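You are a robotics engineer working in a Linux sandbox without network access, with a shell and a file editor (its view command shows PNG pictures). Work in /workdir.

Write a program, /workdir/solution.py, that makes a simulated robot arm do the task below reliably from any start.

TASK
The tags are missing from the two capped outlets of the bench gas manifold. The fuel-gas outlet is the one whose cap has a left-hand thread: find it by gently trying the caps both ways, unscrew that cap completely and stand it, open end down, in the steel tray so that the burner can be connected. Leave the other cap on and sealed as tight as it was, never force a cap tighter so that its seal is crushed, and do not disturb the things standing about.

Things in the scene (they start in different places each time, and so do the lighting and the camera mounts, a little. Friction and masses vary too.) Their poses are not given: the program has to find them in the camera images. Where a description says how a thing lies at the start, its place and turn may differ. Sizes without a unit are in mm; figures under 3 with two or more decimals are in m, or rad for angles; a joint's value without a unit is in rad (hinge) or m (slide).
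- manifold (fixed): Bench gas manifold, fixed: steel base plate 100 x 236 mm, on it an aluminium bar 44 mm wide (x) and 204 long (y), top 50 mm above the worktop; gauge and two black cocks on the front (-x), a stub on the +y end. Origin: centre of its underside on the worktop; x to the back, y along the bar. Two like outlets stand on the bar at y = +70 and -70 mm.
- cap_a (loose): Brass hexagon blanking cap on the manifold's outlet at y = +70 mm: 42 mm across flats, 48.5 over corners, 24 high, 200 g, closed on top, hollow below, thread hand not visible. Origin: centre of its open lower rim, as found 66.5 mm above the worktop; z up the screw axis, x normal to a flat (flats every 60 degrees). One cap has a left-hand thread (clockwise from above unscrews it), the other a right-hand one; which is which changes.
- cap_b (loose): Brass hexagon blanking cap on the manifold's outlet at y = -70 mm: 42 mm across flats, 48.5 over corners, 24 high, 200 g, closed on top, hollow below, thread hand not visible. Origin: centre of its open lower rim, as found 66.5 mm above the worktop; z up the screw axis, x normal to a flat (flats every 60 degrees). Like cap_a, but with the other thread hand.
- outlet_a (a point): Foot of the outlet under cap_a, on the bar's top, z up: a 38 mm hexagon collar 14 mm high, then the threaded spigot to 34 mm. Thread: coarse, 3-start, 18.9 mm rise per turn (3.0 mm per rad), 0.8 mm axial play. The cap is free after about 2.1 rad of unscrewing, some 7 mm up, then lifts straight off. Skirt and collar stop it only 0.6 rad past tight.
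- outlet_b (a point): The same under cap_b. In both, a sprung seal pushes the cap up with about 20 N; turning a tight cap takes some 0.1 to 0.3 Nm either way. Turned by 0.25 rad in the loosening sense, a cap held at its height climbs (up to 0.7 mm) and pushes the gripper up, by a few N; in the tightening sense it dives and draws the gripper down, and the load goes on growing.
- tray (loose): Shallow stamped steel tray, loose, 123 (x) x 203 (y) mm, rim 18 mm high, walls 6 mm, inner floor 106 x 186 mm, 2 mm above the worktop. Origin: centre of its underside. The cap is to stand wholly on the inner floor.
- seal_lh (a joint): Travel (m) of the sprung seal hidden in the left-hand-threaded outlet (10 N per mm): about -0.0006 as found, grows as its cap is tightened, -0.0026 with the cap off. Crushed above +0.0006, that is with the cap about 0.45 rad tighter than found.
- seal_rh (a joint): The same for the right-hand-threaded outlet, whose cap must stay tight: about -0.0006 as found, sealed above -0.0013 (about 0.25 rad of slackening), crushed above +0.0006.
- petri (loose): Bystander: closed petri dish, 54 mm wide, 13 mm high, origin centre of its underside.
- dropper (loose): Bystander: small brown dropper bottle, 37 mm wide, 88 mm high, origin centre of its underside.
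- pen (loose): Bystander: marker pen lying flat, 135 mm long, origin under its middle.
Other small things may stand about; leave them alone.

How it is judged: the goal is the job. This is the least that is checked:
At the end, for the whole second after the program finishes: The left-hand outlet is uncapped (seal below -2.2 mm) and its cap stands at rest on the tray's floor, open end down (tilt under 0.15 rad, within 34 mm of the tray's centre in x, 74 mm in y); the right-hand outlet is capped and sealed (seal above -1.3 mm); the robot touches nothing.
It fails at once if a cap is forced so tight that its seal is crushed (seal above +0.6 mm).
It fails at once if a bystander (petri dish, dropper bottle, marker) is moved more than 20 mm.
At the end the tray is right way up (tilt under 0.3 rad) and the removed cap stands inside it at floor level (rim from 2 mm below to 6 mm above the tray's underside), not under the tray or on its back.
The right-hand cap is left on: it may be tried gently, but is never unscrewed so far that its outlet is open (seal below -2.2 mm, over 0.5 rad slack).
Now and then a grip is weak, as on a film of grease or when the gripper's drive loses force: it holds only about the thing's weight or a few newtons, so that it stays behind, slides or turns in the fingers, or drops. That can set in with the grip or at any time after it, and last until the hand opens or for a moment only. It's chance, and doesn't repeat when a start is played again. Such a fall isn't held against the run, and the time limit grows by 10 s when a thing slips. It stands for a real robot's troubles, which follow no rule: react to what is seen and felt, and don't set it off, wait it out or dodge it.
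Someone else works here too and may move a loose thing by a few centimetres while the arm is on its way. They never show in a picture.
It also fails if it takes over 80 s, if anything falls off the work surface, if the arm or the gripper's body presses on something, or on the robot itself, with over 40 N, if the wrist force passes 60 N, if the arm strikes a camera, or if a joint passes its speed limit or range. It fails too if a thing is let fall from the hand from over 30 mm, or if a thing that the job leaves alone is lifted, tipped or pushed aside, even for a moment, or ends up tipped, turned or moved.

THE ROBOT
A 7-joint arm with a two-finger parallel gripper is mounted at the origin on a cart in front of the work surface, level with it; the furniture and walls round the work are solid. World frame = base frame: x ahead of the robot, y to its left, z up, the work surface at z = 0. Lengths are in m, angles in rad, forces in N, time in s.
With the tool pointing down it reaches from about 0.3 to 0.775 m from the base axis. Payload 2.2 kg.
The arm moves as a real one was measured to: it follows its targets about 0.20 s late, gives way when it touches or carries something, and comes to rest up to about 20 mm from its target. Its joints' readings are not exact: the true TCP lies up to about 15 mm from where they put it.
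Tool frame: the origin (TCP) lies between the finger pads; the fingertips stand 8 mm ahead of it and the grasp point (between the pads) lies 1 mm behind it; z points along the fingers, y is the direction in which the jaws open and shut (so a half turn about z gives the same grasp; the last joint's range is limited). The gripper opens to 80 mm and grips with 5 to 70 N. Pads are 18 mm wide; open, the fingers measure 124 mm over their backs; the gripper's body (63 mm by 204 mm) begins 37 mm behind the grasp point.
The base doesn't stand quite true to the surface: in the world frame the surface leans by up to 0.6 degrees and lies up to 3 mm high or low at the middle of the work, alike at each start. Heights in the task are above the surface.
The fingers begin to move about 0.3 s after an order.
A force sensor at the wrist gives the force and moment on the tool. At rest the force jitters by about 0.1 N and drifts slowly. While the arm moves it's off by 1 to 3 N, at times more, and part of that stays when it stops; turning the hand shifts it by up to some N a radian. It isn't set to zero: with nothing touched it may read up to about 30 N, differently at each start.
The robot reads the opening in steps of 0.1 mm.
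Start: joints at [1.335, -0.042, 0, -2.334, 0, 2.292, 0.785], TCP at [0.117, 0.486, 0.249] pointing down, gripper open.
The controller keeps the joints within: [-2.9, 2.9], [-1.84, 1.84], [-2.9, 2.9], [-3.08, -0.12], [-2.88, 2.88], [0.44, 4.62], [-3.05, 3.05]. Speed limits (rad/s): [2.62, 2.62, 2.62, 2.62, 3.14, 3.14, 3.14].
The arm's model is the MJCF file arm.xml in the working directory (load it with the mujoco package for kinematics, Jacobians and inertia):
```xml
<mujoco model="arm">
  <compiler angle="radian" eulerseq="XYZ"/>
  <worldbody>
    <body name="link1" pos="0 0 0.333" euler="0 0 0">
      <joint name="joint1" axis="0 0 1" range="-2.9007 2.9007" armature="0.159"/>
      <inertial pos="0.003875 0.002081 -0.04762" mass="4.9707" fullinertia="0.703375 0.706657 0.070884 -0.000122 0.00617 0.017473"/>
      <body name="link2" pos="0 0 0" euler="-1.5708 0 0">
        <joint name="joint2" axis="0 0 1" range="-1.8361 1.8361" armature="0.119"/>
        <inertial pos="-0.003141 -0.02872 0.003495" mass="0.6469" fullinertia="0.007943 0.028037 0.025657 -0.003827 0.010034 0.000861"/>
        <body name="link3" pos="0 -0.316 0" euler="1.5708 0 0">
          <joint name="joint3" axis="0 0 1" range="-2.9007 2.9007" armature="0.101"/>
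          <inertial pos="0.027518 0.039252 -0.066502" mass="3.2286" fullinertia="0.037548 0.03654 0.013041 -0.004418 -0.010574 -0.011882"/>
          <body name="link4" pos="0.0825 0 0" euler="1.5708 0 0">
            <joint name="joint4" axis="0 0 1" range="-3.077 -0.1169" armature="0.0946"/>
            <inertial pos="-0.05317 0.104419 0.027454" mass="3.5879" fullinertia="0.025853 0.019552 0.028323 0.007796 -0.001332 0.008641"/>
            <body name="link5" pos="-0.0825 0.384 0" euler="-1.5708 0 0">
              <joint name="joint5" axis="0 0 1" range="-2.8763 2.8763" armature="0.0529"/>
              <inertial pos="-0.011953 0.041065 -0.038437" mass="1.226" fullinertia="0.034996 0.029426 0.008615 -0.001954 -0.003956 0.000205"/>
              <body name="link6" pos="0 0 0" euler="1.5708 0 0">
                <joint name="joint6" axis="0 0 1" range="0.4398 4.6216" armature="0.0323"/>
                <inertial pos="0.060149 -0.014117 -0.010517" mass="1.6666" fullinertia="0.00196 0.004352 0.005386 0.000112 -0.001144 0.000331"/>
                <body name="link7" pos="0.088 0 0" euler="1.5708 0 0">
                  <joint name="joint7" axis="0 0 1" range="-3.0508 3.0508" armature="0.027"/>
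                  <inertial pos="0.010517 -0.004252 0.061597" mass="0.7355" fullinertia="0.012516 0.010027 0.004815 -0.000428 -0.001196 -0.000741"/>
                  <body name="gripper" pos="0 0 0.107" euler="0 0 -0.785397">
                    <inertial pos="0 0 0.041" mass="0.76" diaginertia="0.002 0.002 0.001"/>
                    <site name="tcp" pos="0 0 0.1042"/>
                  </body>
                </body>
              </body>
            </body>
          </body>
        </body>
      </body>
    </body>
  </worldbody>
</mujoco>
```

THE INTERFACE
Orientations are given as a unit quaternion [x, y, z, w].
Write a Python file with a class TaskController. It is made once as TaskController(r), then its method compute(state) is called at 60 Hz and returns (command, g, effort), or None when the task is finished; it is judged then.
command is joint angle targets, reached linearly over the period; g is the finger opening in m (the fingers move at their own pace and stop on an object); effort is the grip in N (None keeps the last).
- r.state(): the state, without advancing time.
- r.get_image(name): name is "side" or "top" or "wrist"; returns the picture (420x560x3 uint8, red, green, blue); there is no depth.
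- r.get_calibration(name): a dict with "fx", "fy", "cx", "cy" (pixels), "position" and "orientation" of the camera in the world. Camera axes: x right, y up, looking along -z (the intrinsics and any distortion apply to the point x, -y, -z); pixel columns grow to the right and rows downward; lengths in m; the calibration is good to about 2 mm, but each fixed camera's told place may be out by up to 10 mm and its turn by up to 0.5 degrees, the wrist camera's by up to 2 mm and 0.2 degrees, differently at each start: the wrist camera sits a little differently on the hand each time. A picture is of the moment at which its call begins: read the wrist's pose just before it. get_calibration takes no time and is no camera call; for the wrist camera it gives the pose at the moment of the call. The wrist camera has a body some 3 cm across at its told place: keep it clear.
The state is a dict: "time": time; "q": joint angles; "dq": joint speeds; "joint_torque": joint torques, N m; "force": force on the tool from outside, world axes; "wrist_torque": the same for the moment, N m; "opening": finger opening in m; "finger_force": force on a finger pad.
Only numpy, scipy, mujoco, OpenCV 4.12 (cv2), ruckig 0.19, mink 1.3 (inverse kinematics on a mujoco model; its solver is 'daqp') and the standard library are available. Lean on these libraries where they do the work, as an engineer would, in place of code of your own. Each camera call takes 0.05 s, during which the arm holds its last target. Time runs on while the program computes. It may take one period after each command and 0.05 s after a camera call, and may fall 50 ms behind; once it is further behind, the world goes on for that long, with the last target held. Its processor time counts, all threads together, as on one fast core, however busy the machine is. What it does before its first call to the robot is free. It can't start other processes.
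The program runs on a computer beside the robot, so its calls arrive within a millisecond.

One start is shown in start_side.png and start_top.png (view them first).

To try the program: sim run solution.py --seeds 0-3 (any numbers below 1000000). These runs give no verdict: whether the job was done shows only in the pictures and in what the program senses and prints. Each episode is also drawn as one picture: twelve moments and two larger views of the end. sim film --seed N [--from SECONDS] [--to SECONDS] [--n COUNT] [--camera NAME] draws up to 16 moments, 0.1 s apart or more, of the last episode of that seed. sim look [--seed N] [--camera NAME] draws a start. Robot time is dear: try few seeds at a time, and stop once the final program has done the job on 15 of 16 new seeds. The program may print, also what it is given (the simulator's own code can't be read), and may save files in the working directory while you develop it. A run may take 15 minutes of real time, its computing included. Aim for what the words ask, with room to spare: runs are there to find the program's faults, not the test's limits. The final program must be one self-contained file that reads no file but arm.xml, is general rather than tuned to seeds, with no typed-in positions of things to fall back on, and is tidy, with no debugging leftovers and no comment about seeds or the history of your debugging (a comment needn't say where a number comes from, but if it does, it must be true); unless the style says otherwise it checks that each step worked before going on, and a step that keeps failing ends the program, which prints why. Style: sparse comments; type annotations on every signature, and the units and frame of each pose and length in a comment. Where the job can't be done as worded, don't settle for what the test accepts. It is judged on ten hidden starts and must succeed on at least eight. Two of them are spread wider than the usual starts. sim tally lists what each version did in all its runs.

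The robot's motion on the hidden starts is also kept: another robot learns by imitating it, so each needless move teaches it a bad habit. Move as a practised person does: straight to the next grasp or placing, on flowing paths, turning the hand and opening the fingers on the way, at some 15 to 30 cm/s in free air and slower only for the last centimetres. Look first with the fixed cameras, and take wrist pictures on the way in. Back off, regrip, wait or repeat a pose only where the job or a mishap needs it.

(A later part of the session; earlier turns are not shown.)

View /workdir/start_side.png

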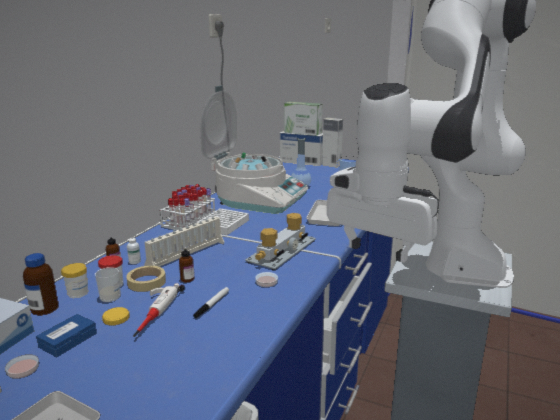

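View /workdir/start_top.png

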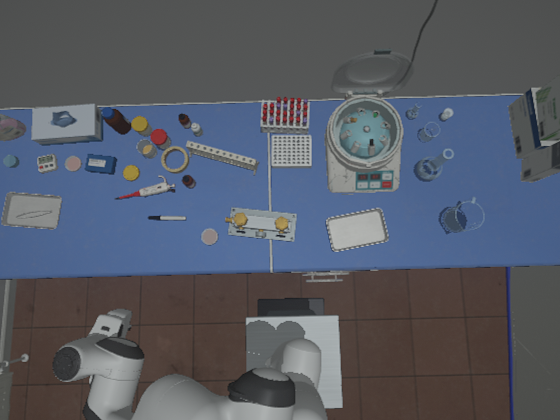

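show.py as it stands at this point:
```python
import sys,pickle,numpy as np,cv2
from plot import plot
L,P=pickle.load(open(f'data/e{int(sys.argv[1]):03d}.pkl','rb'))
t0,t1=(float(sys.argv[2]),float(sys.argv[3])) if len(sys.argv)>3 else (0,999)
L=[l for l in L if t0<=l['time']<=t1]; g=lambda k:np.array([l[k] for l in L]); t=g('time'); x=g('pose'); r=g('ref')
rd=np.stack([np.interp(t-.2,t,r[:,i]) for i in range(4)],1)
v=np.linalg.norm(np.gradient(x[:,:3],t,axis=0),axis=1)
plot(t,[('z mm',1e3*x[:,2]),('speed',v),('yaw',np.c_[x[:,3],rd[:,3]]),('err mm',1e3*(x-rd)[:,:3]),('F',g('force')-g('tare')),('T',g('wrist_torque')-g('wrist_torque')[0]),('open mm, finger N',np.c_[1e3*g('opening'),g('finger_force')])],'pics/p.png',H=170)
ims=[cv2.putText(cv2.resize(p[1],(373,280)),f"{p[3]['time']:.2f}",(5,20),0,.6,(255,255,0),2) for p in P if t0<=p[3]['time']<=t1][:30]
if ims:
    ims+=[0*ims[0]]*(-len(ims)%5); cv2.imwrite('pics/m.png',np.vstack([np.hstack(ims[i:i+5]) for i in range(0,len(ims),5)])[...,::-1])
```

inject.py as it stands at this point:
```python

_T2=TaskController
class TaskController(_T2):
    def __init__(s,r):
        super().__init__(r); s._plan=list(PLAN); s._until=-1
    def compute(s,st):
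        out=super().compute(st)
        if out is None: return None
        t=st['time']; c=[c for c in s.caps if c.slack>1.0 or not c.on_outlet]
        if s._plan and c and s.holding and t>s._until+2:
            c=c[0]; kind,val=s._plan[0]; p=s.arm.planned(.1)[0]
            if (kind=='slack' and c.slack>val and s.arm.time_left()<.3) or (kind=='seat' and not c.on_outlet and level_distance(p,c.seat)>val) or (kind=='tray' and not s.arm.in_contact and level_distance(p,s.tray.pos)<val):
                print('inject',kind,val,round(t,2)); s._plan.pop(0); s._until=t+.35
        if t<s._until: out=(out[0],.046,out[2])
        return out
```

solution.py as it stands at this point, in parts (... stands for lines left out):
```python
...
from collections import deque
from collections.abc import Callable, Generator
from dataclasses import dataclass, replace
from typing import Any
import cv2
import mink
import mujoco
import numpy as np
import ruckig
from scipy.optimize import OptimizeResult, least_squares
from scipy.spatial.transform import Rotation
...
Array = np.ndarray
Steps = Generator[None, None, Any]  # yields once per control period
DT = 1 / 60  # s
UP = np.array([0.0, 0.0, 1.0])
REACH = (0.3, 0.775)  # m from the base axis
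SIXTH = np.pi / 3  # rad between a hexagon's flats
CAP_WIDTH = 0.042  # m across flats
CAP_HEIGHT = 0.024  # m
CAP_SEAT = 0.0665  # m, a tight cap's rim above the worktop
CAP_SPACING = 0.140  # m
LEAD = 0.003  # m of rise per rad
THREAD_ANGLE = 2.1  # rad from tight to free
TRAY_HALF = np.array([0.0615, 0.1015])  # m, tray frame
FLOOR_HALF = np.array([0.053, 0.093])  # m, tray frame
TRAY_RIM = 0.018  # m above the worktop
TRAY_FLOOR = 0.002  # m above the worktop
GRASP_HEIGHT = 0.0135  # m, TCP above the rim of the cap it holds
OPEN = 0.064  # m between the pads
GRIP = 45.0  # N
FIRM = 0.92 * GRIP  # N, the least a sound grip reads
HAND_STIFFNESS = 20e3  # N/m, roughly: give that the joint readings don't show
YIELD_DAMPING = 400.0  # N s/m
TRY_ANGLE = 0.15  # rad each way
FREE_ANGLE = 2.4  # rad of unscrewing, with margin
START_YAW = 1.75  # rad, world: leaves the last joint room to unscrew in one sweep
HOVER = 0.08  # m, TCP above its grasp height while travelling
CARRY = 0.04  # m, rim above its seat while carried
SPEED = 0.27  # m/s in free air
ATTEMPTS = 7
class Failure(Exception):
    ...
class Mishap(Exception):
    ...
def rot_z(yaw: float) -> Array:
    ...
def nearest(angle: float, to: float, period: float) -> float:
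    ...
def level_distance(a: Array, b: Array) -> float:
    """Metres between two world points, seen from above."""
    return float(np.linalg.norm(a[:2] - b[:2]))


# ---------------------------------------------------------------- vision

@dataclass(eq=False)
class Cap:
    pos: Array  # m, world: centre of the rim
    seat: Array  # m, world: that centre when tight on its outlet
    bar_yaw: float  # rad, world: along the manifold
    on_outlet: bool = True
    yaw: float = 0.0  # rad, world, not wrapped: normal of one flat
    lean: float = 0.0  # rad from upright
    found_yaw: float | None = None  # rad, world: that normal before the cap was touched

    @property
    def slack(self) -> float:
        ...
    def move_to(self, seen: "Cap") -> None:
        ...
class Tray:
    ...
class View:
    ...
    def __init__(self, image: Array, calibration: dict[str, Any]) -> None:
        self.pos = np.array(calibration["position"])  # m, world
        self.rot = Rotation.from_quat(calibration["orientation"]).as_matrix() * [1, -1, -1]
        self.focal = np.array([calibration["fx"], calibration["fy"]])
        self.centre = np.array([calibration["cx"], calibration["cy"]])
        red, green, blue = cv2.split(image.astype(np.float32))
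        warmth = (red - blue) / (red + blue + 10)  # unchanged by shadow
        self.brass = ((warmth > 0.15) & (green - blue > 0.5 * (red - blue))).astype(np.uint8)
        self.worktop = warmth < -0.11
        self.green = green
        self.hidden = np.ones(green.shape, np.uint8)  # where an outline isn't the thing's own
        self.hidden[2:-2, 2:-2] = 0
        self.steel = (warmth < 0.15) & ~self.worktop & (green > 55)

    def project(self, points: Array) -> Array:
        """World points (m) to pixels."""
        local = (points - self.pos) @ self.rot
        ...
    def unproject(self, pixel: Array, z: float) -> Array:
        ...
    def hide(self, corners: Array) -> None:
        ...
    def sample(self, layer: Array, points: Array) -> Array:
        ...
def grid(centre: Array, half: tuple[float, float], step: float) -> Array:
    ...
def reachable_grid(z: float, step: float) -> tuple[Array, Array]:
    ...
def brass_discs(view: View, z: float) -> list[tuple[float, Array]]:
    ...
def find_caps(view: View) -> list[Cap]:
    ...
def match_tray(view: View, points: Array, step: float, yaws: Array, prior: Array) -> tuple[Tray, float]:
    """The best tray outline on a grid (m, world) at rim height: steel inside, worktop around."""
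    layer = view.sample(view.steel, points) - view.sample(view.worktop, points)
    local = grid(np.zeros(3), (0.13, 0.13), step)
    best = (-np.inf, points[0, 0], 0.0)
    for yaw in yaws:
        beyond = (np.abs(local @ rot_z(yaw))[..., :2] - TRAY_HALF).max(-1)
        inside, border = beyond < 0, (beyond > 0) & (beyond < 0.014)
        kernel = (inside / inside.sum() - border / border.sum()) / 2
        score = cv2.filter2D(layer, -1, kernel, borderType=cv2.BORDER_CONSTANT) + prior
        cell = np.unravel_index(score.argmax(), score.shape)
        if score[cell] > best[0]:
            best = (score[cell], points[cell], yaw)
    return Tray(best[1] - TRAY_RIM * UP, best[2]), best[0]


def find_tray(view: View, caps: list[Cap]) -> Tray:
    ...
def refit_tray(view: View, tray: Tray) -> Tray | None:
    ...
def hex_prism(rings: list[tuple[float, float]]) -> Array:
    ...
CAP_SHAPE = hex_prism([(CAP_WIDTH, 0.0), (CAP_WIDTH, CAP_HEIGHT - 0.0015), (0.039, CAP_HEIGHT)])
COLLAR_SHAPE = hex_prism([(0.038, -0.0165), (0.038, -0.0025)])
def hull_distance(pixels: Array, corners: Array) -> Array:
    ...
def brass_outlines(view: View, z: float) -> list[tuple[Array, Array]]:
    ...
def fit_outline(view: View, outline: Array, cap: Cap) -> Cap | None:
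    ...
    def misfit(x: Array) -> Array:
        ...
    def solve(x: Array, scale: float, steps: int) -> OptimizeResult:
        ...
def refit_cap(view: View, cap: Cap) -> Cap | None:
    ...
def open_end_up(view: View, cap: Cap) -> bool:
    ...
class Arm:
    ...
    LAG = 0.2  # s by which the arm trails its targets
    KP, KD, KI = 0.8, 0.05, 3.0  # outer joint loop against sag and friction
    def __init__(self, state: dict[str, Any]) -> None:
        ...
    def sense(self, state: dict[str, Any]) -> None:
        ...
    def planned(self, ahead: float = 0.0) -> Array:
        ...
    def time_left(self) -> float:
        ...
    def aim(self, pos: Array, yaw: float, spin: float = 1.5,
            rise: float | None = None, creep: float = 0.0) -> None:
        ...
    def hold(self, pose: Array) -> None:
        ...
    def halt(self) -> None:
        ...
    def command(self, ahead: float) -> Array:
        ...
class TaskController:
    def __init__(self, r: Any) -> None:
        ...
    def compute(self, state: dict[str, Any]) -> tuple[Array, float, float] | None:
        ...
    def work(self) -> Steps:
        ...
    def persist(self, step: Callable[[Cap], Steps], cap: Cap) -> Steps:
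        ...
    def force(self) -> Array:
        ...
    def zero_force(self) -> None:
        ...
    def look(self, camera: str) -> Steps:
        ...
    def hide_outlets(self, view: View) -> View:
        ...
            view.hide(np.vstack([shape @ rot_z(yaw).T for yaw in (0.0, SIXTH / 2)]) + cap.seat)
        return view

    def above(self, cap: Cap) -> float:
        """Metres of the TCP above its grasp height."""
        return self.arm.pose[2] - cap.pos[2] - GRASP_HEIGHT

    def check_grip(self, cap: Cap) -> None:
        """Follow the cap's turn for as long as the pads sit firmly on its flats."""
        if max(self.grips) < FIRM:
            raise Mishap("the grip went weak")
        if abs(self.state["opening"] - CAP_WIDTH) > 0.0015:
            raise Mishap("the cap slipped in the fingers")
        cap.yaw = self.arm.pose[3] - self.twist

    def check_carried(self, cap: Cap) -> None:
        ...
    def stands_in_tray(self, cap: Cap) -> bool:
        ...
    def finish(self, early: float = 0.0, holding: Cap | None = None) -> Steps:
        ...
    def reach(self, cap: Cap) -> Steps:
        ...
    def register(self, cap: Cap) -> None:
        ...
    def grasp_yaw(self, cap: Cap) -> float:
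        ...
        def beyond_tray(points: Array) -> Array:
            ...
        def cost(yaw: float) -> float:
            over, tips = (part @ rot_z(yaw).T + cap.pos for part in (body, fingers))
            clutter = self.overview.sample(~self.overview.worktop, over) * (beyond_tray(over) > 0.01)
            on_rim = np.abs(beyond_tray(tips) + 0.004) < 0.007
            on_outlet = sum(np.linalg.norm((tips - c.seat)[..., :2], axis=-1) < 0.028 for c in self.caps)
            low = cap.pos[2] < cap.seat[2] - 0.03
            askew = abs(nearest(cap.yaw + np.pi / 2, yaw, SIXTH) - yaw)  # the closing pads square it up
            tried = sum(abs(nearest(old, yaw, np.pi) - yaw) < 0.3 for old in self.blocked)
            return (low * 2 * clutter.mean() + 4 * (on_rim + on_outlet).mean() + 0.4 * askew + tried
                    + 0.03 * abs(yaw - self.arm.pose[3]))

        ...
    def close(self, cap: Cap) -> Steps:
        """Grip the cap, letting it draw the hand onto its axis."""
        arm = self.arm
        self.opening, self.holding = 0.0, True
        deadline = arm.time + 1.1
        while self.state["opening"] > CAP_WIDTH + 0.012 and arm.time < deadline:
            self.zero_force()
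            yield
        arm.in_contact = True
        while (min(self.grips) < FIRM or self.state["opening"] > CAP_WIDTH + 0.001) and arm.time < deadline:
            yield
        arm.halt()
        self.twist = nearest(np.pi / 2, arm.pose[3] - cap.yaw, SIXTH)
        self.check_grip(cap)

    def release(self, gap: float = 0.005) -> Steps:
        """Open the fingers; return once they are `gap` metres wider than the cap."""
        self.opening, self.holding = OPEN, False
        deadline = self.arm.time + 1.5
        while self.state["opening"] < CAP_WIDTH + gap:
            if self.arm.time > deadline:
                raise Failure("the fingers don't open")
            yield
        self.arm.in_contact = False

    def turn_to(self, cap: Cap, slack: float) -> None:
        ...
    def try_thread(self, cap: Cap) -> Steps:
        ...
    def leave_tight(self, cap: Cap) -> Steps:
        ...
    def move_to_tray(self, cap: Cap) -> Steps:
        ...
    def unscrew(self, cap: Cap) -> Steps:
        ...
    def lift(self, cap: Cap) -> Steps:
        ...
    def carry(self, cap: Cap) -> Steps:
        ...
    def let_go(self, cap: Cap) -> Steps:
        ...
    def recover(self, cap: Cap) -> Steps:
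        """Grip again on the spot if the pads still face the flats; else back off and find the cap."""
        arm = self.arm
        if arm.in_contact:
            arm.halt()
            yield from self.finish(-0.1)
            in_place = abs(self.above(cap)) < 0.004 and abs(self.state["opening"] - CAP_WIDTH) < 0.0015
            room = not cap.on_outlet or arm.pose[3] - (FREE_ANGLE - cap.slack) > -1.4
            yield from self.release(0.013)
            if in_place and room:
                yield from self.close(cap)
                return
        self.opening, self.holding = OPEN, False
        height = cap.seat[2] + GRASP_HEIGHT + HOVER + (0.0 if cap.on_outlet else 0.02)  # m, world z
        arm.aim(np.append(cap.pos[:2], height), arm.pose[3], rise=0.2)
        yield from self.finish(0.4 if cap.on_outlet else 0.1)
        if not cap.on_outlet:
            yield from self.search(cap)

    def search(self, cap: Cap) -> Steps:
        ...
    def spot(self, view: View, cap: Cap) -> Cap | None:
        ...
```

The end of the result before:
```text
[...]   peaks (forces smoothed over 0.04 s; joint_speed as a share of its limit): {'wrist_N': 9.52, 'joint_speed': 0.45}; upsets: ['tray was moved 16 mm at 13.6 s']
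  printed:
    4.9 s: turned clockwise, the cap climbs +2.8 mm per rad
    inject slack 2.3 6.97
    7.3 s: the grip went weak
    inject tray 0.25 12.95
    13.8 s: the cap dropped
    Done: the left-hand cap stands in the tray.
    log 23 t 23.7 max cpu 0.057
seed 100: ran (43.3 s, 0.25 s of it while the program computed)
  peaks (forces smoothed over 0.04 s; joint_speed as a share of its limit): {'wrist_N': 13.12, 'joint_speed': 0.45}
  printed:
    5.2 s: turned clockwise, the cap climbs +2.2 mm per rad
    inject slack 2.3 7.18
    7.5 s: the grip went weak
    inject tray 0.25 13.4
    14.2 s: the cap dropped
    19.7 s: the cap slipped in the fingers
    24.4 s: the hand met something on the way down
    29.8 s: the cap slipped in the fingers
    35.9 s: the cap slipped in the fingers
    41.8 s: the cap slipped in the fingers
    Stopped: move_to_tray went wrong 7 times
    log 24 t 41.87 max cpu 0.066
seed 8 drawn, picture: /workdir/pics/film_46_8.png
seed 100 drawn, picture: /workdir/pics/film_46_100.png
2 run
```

```bash
cd /workdir; python show.py 24 13 31; python - <<'E'
import pickle,cv2,numpy as np
L,P=pickle.load(open('/workdir/data/e024.pkl','rb'))
P=[p for p in P if p[3]['time']>14 and p[0]=='wrist']; ims=[cv2.putText(p[1].copy(),f"{p[3]['time']:.1f}",(5,20),0,.6,(255,255,0),2) for p in P[::max(1,len(P)//12)][:12]]
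cv2.imwrite('/workdir/pics/m.png',np.vstack([np.hstack(ims[i:i+3]) for i in range(0,12,3)])[...,::-1])
E
```

View /workdir/pics/m.png

View /workdir/pics/p.png

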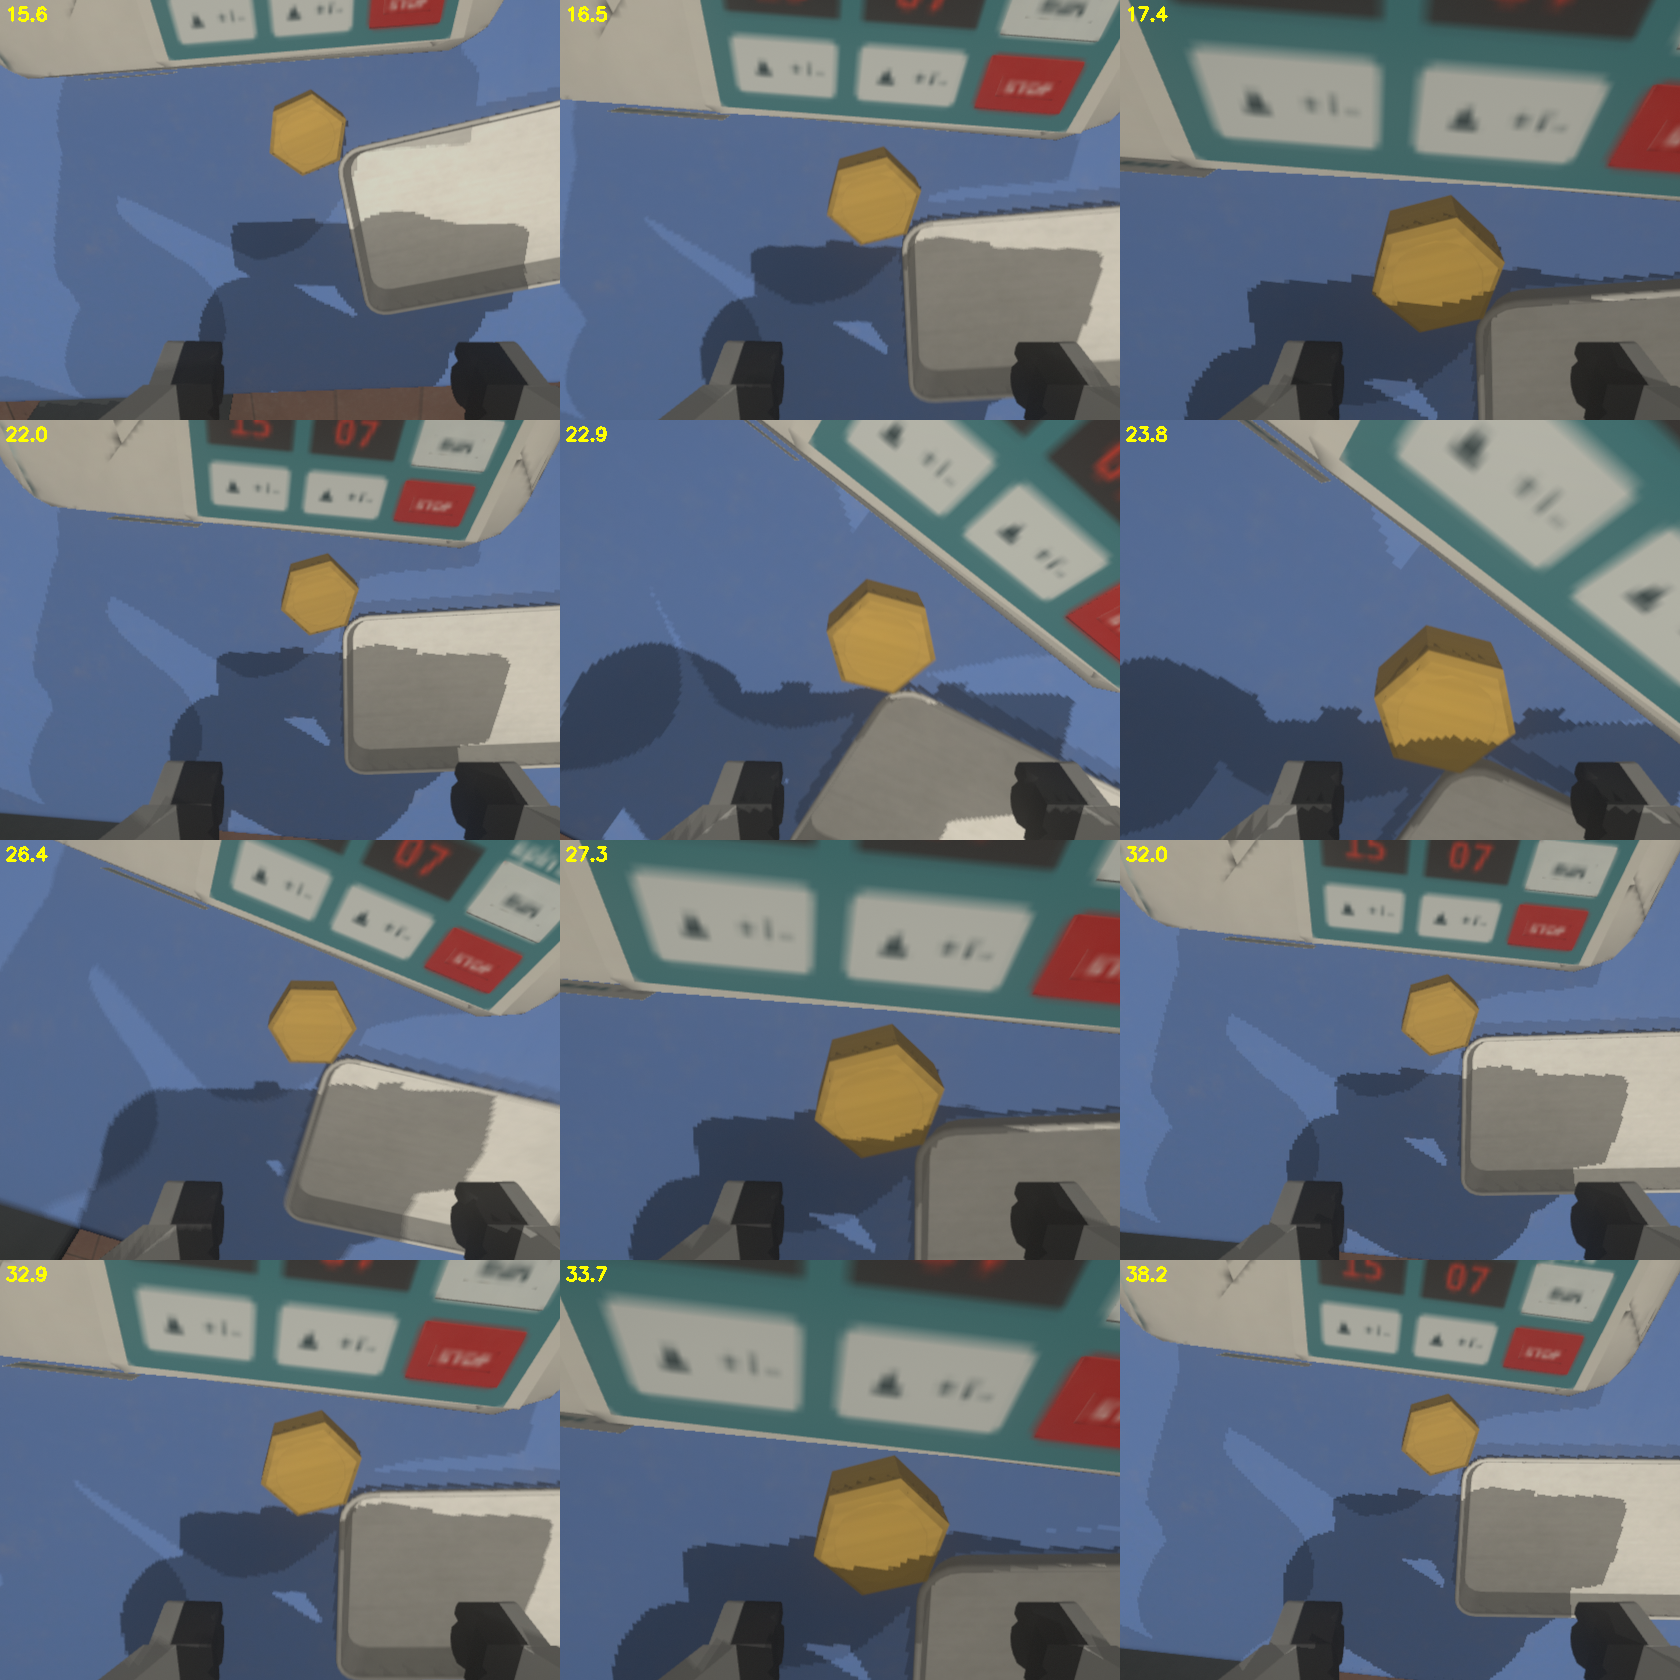

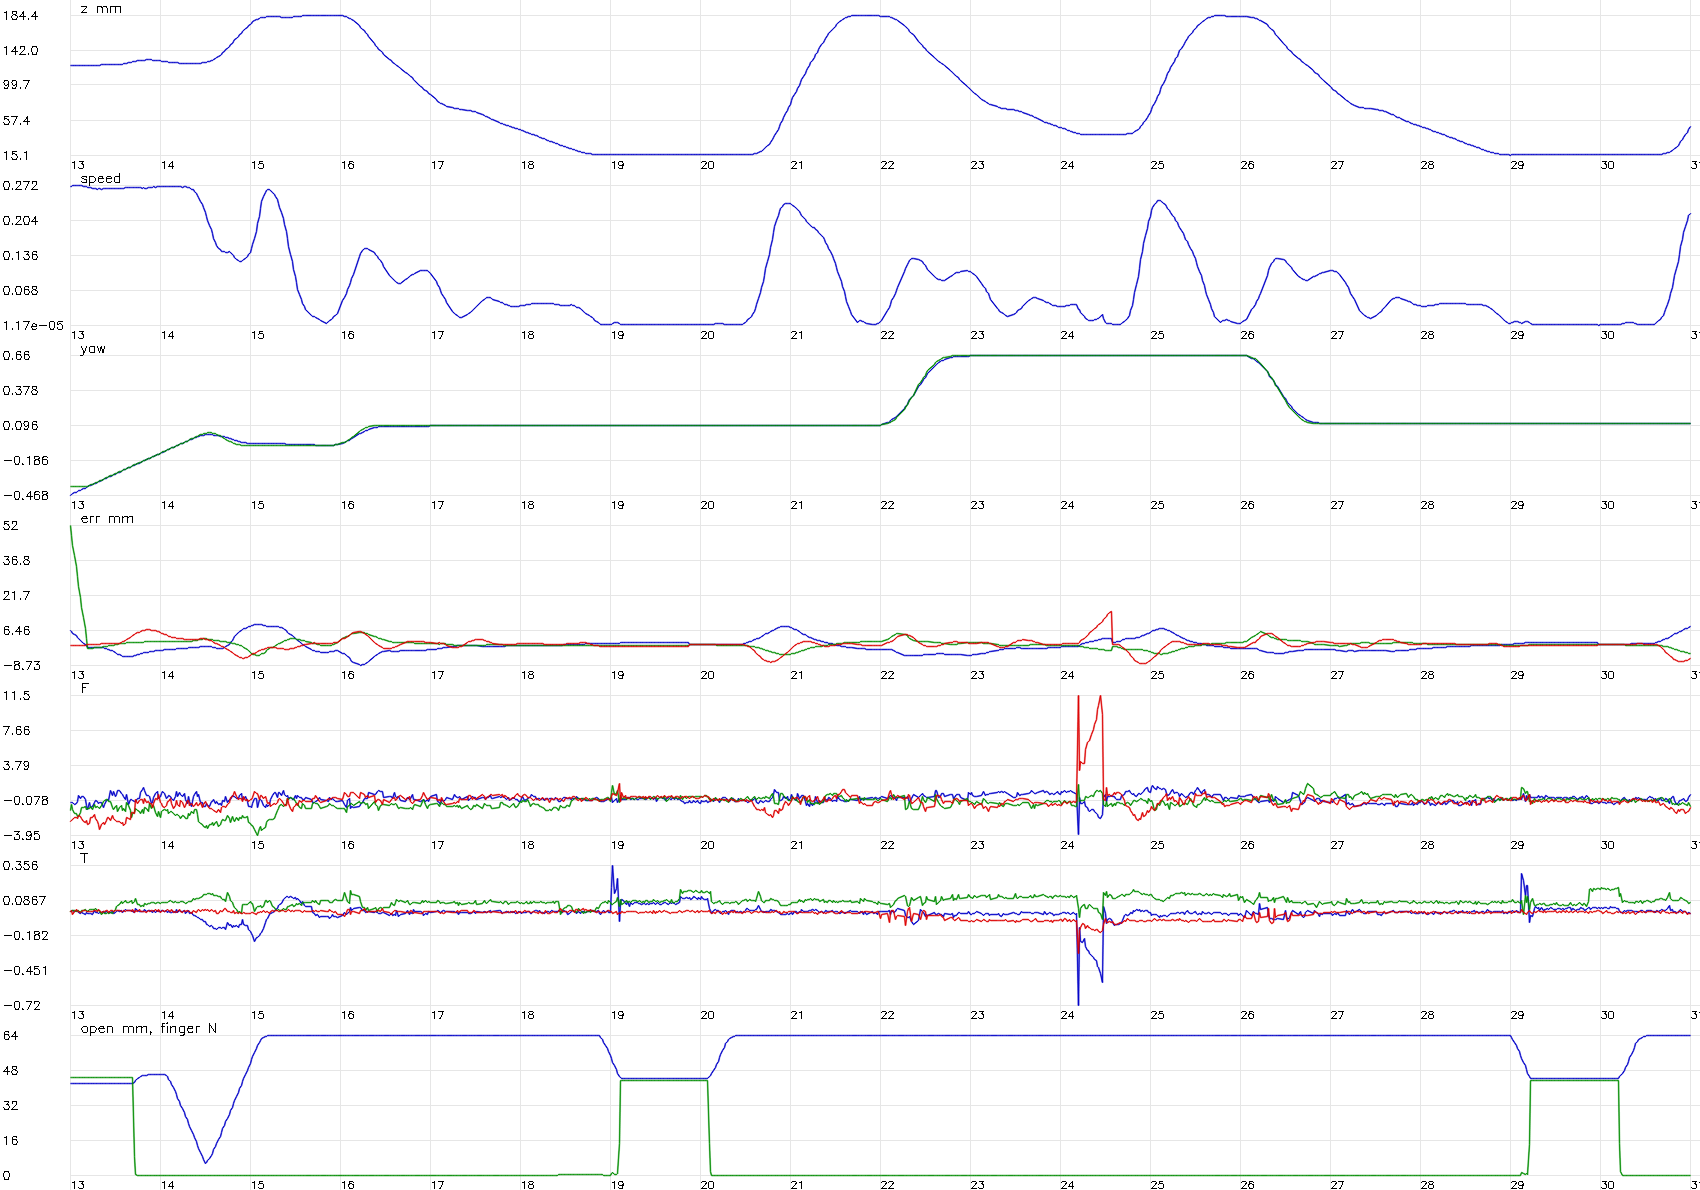

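```bash
cd /workdir; python - <<'E'
s=open('solution.py').read()
def rep(a,b,n=1):
    global s
    assert s.count(a)==n,(a,s.count(a))
    s=s.replace(a,b)
rep('''    def check_grip(self, cap: Cap) -> None:
        """Follow the cap's turn for as long as the pads sit firmly on its flats."""''','''    def pads_on(self, cap: Cap) -> bool:
        """True if the opening fits the cap: square on its flats or, off the outlet, also askew."""
        excess = self.state["opening"] - CAP_WIDTH  # m
        return -0.0015 < excess < (0.0015 if cap.on_outlet else 0.008)

    def check_grip(self, cap: Cap) -> None:
        """Follow the cap's turn for as long as the pads sit firmly on it."""''')
rep('''        if abs(self.state["opening"] - CAP_WIDTH) > 0.0015:
''','''        if not self.pads_on(cap):
''')
rep('''(min(self.grips) < FIRM or self.state["opening"] > CAP_WIDTH + 0.001)''','''(min(self.grips) < FIRM or not self.pads_on(cap))''')
rep('''and abs(self.state["opening"] - CAP_WIDTH) < 0.0015''','''and self.pads_on(cap)''')
rep("  # the closing pads square it up","  # rad")
rep('''once they are `gap` metres wider than the cap."""
        self.opening, self.holding = OPEN, False
''','''once they are `gap` metres wider than their grip."""
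        self.opening, self.holding = OPEN, False
        wanted = min(max(self.state["opening"], CAP_WIDTH) + gap, OPEN - 0.002)  # m
''')
rep('''< CAP_WIDTH + gap:''','''< wanted:''')
rep("    lean: float = 0.0  # rad from upright\n    found_yaw: float | None = None  # rad, world: that normal before the cap was touched\n","    found_yaw: float | None = None  # rad, world: that normal before the cap was touched\n    lean: float = 0.0  # rad from upright\n")
rep("# unchanged by shadow","# barely changed by shadow")
rep('''        self.green = green
        self.hidden = np.ones(green.shape, np.uint8)  # where an outline isn't the thing's own
        self.hidden[2:-2, 2:-2] = 0
        self.steel = (warmth < 0.15) & ~self.worktop & (green > 55)
''','''        self.steel = (warmth < 0.15) & ~self.worktop & (green > 55)
        self.green = green
        self.hidden = np.ones(green.shape, np.uint8)  # where an outline isn't the thing's own
        self.hidden[2:-2, 2:-2] = 0
''')
rep("    local = grid(np.zeros(3), (0.13, 0.13), step)\n","    local = grid(np.zeros(3), (0.13, 0.13), step)  # m, from the tray's centre\n")
open('solution.py','w').write(s)
E
cat > fuzz.py <<'E'
from solution import *
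import pickle
A=Arm(pickle.load(open('data/g000.pkl','rb'))['state']); r=np.random.default_rng(0); bad=0; far=0
for i in range(200000):
    if r.random()<.1: A.hold(np.r_[r.uniform(-.3,.3,3),r.uniform(-1,2)])
    A.time+=r.choice([DT,.2,.5,r.uniform(0,2),max(A.time_left()-.17,DT),max(A.time_left()-.2,DT)])
    if A.time>80: A.path_start-=A.time; A.time=0
    g=A.goal+r.normal(size=4)*r.choice([0,.002,.1],4)*[1,1,1,8]; rise=r.choice([None,.04,.1,.14])
    try: A.aim(g[:3],g[3],spin=r.choice([.6,1.5]),rise=rise,creep=.028 if rise==.14 and r.random()<.5 else 0)
    except Exception as e: bad+=1; print(str(e)[:150].replace('\n',' '),rise) if bad<4 else 0; A.hold(g); continue
    far+=np.abs(np.array(A.path.at_time(A.path.duration))[0]-g).max()>1e-5
print(bad,far)
E
python fuzz.py
mk(){ (cat solution.py devtail.py; echo "PLAN=$1"; cat inject.py) > $2; }
sed -i "s/if (kind=='slack'/if (kind=='lift' and c.on_outlet and s.arm.goal[2]>s.arm.pose[2]+.02) or (kind=='slack'/" inject.py
mk "[('lift',0),('tray',.25)]" inj1.py; sim run inj1.py --seeds 100
```

```text
 [ruckig] error in step 2 in dof: 0 for t sync: 0.000000 input:  inp.synchronization = Synchronization.Phase inp.current_position = [0.475028546178300 None
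 [ruckig] error in step 2 in dof: 3 for t sync: 0.000000 input:  inp.synchronization = Synchronization.Phase inp.current_position = [-0.13218894637317 None
 [ruckig] error in step 2 in dof: 2 for t sync: 0.000000 input:  inp.synchronization = Synchronization.Phase inp.current_position = [-0.18952034379140 None
6 16137
seed 100: ran (36.28 s, 0.22 s of it while the program computed)
  peaks (forces smoothed over 0.04 s; joint_speed as a share of its limit): {'wrist_N': 13.11, 'joint_speed': 0.55}
  printed:
    5.2 s: turned clockwise, the cap climbs +2.1 mm per rad
    inject lift 0 7.28
    7.6 s: the grip went weak
    inject tray 0.25 13.55
    14.3 s: the cap dropped
    18.5 s: the hand met something on the way down
    22.5 s: the hand met something on the way down
    26.8 s: the hand met something on the way down
    30.8 s: the hand met something on the way down
    34.9 s: the hand met something on the way down
    Stopped: move_to_tray went wrong 7 times
    log 25 t 34.93 max cpu 0.071
seed 100 drawn, picture: /workdir/pics/film_47_100.png
1 run
```

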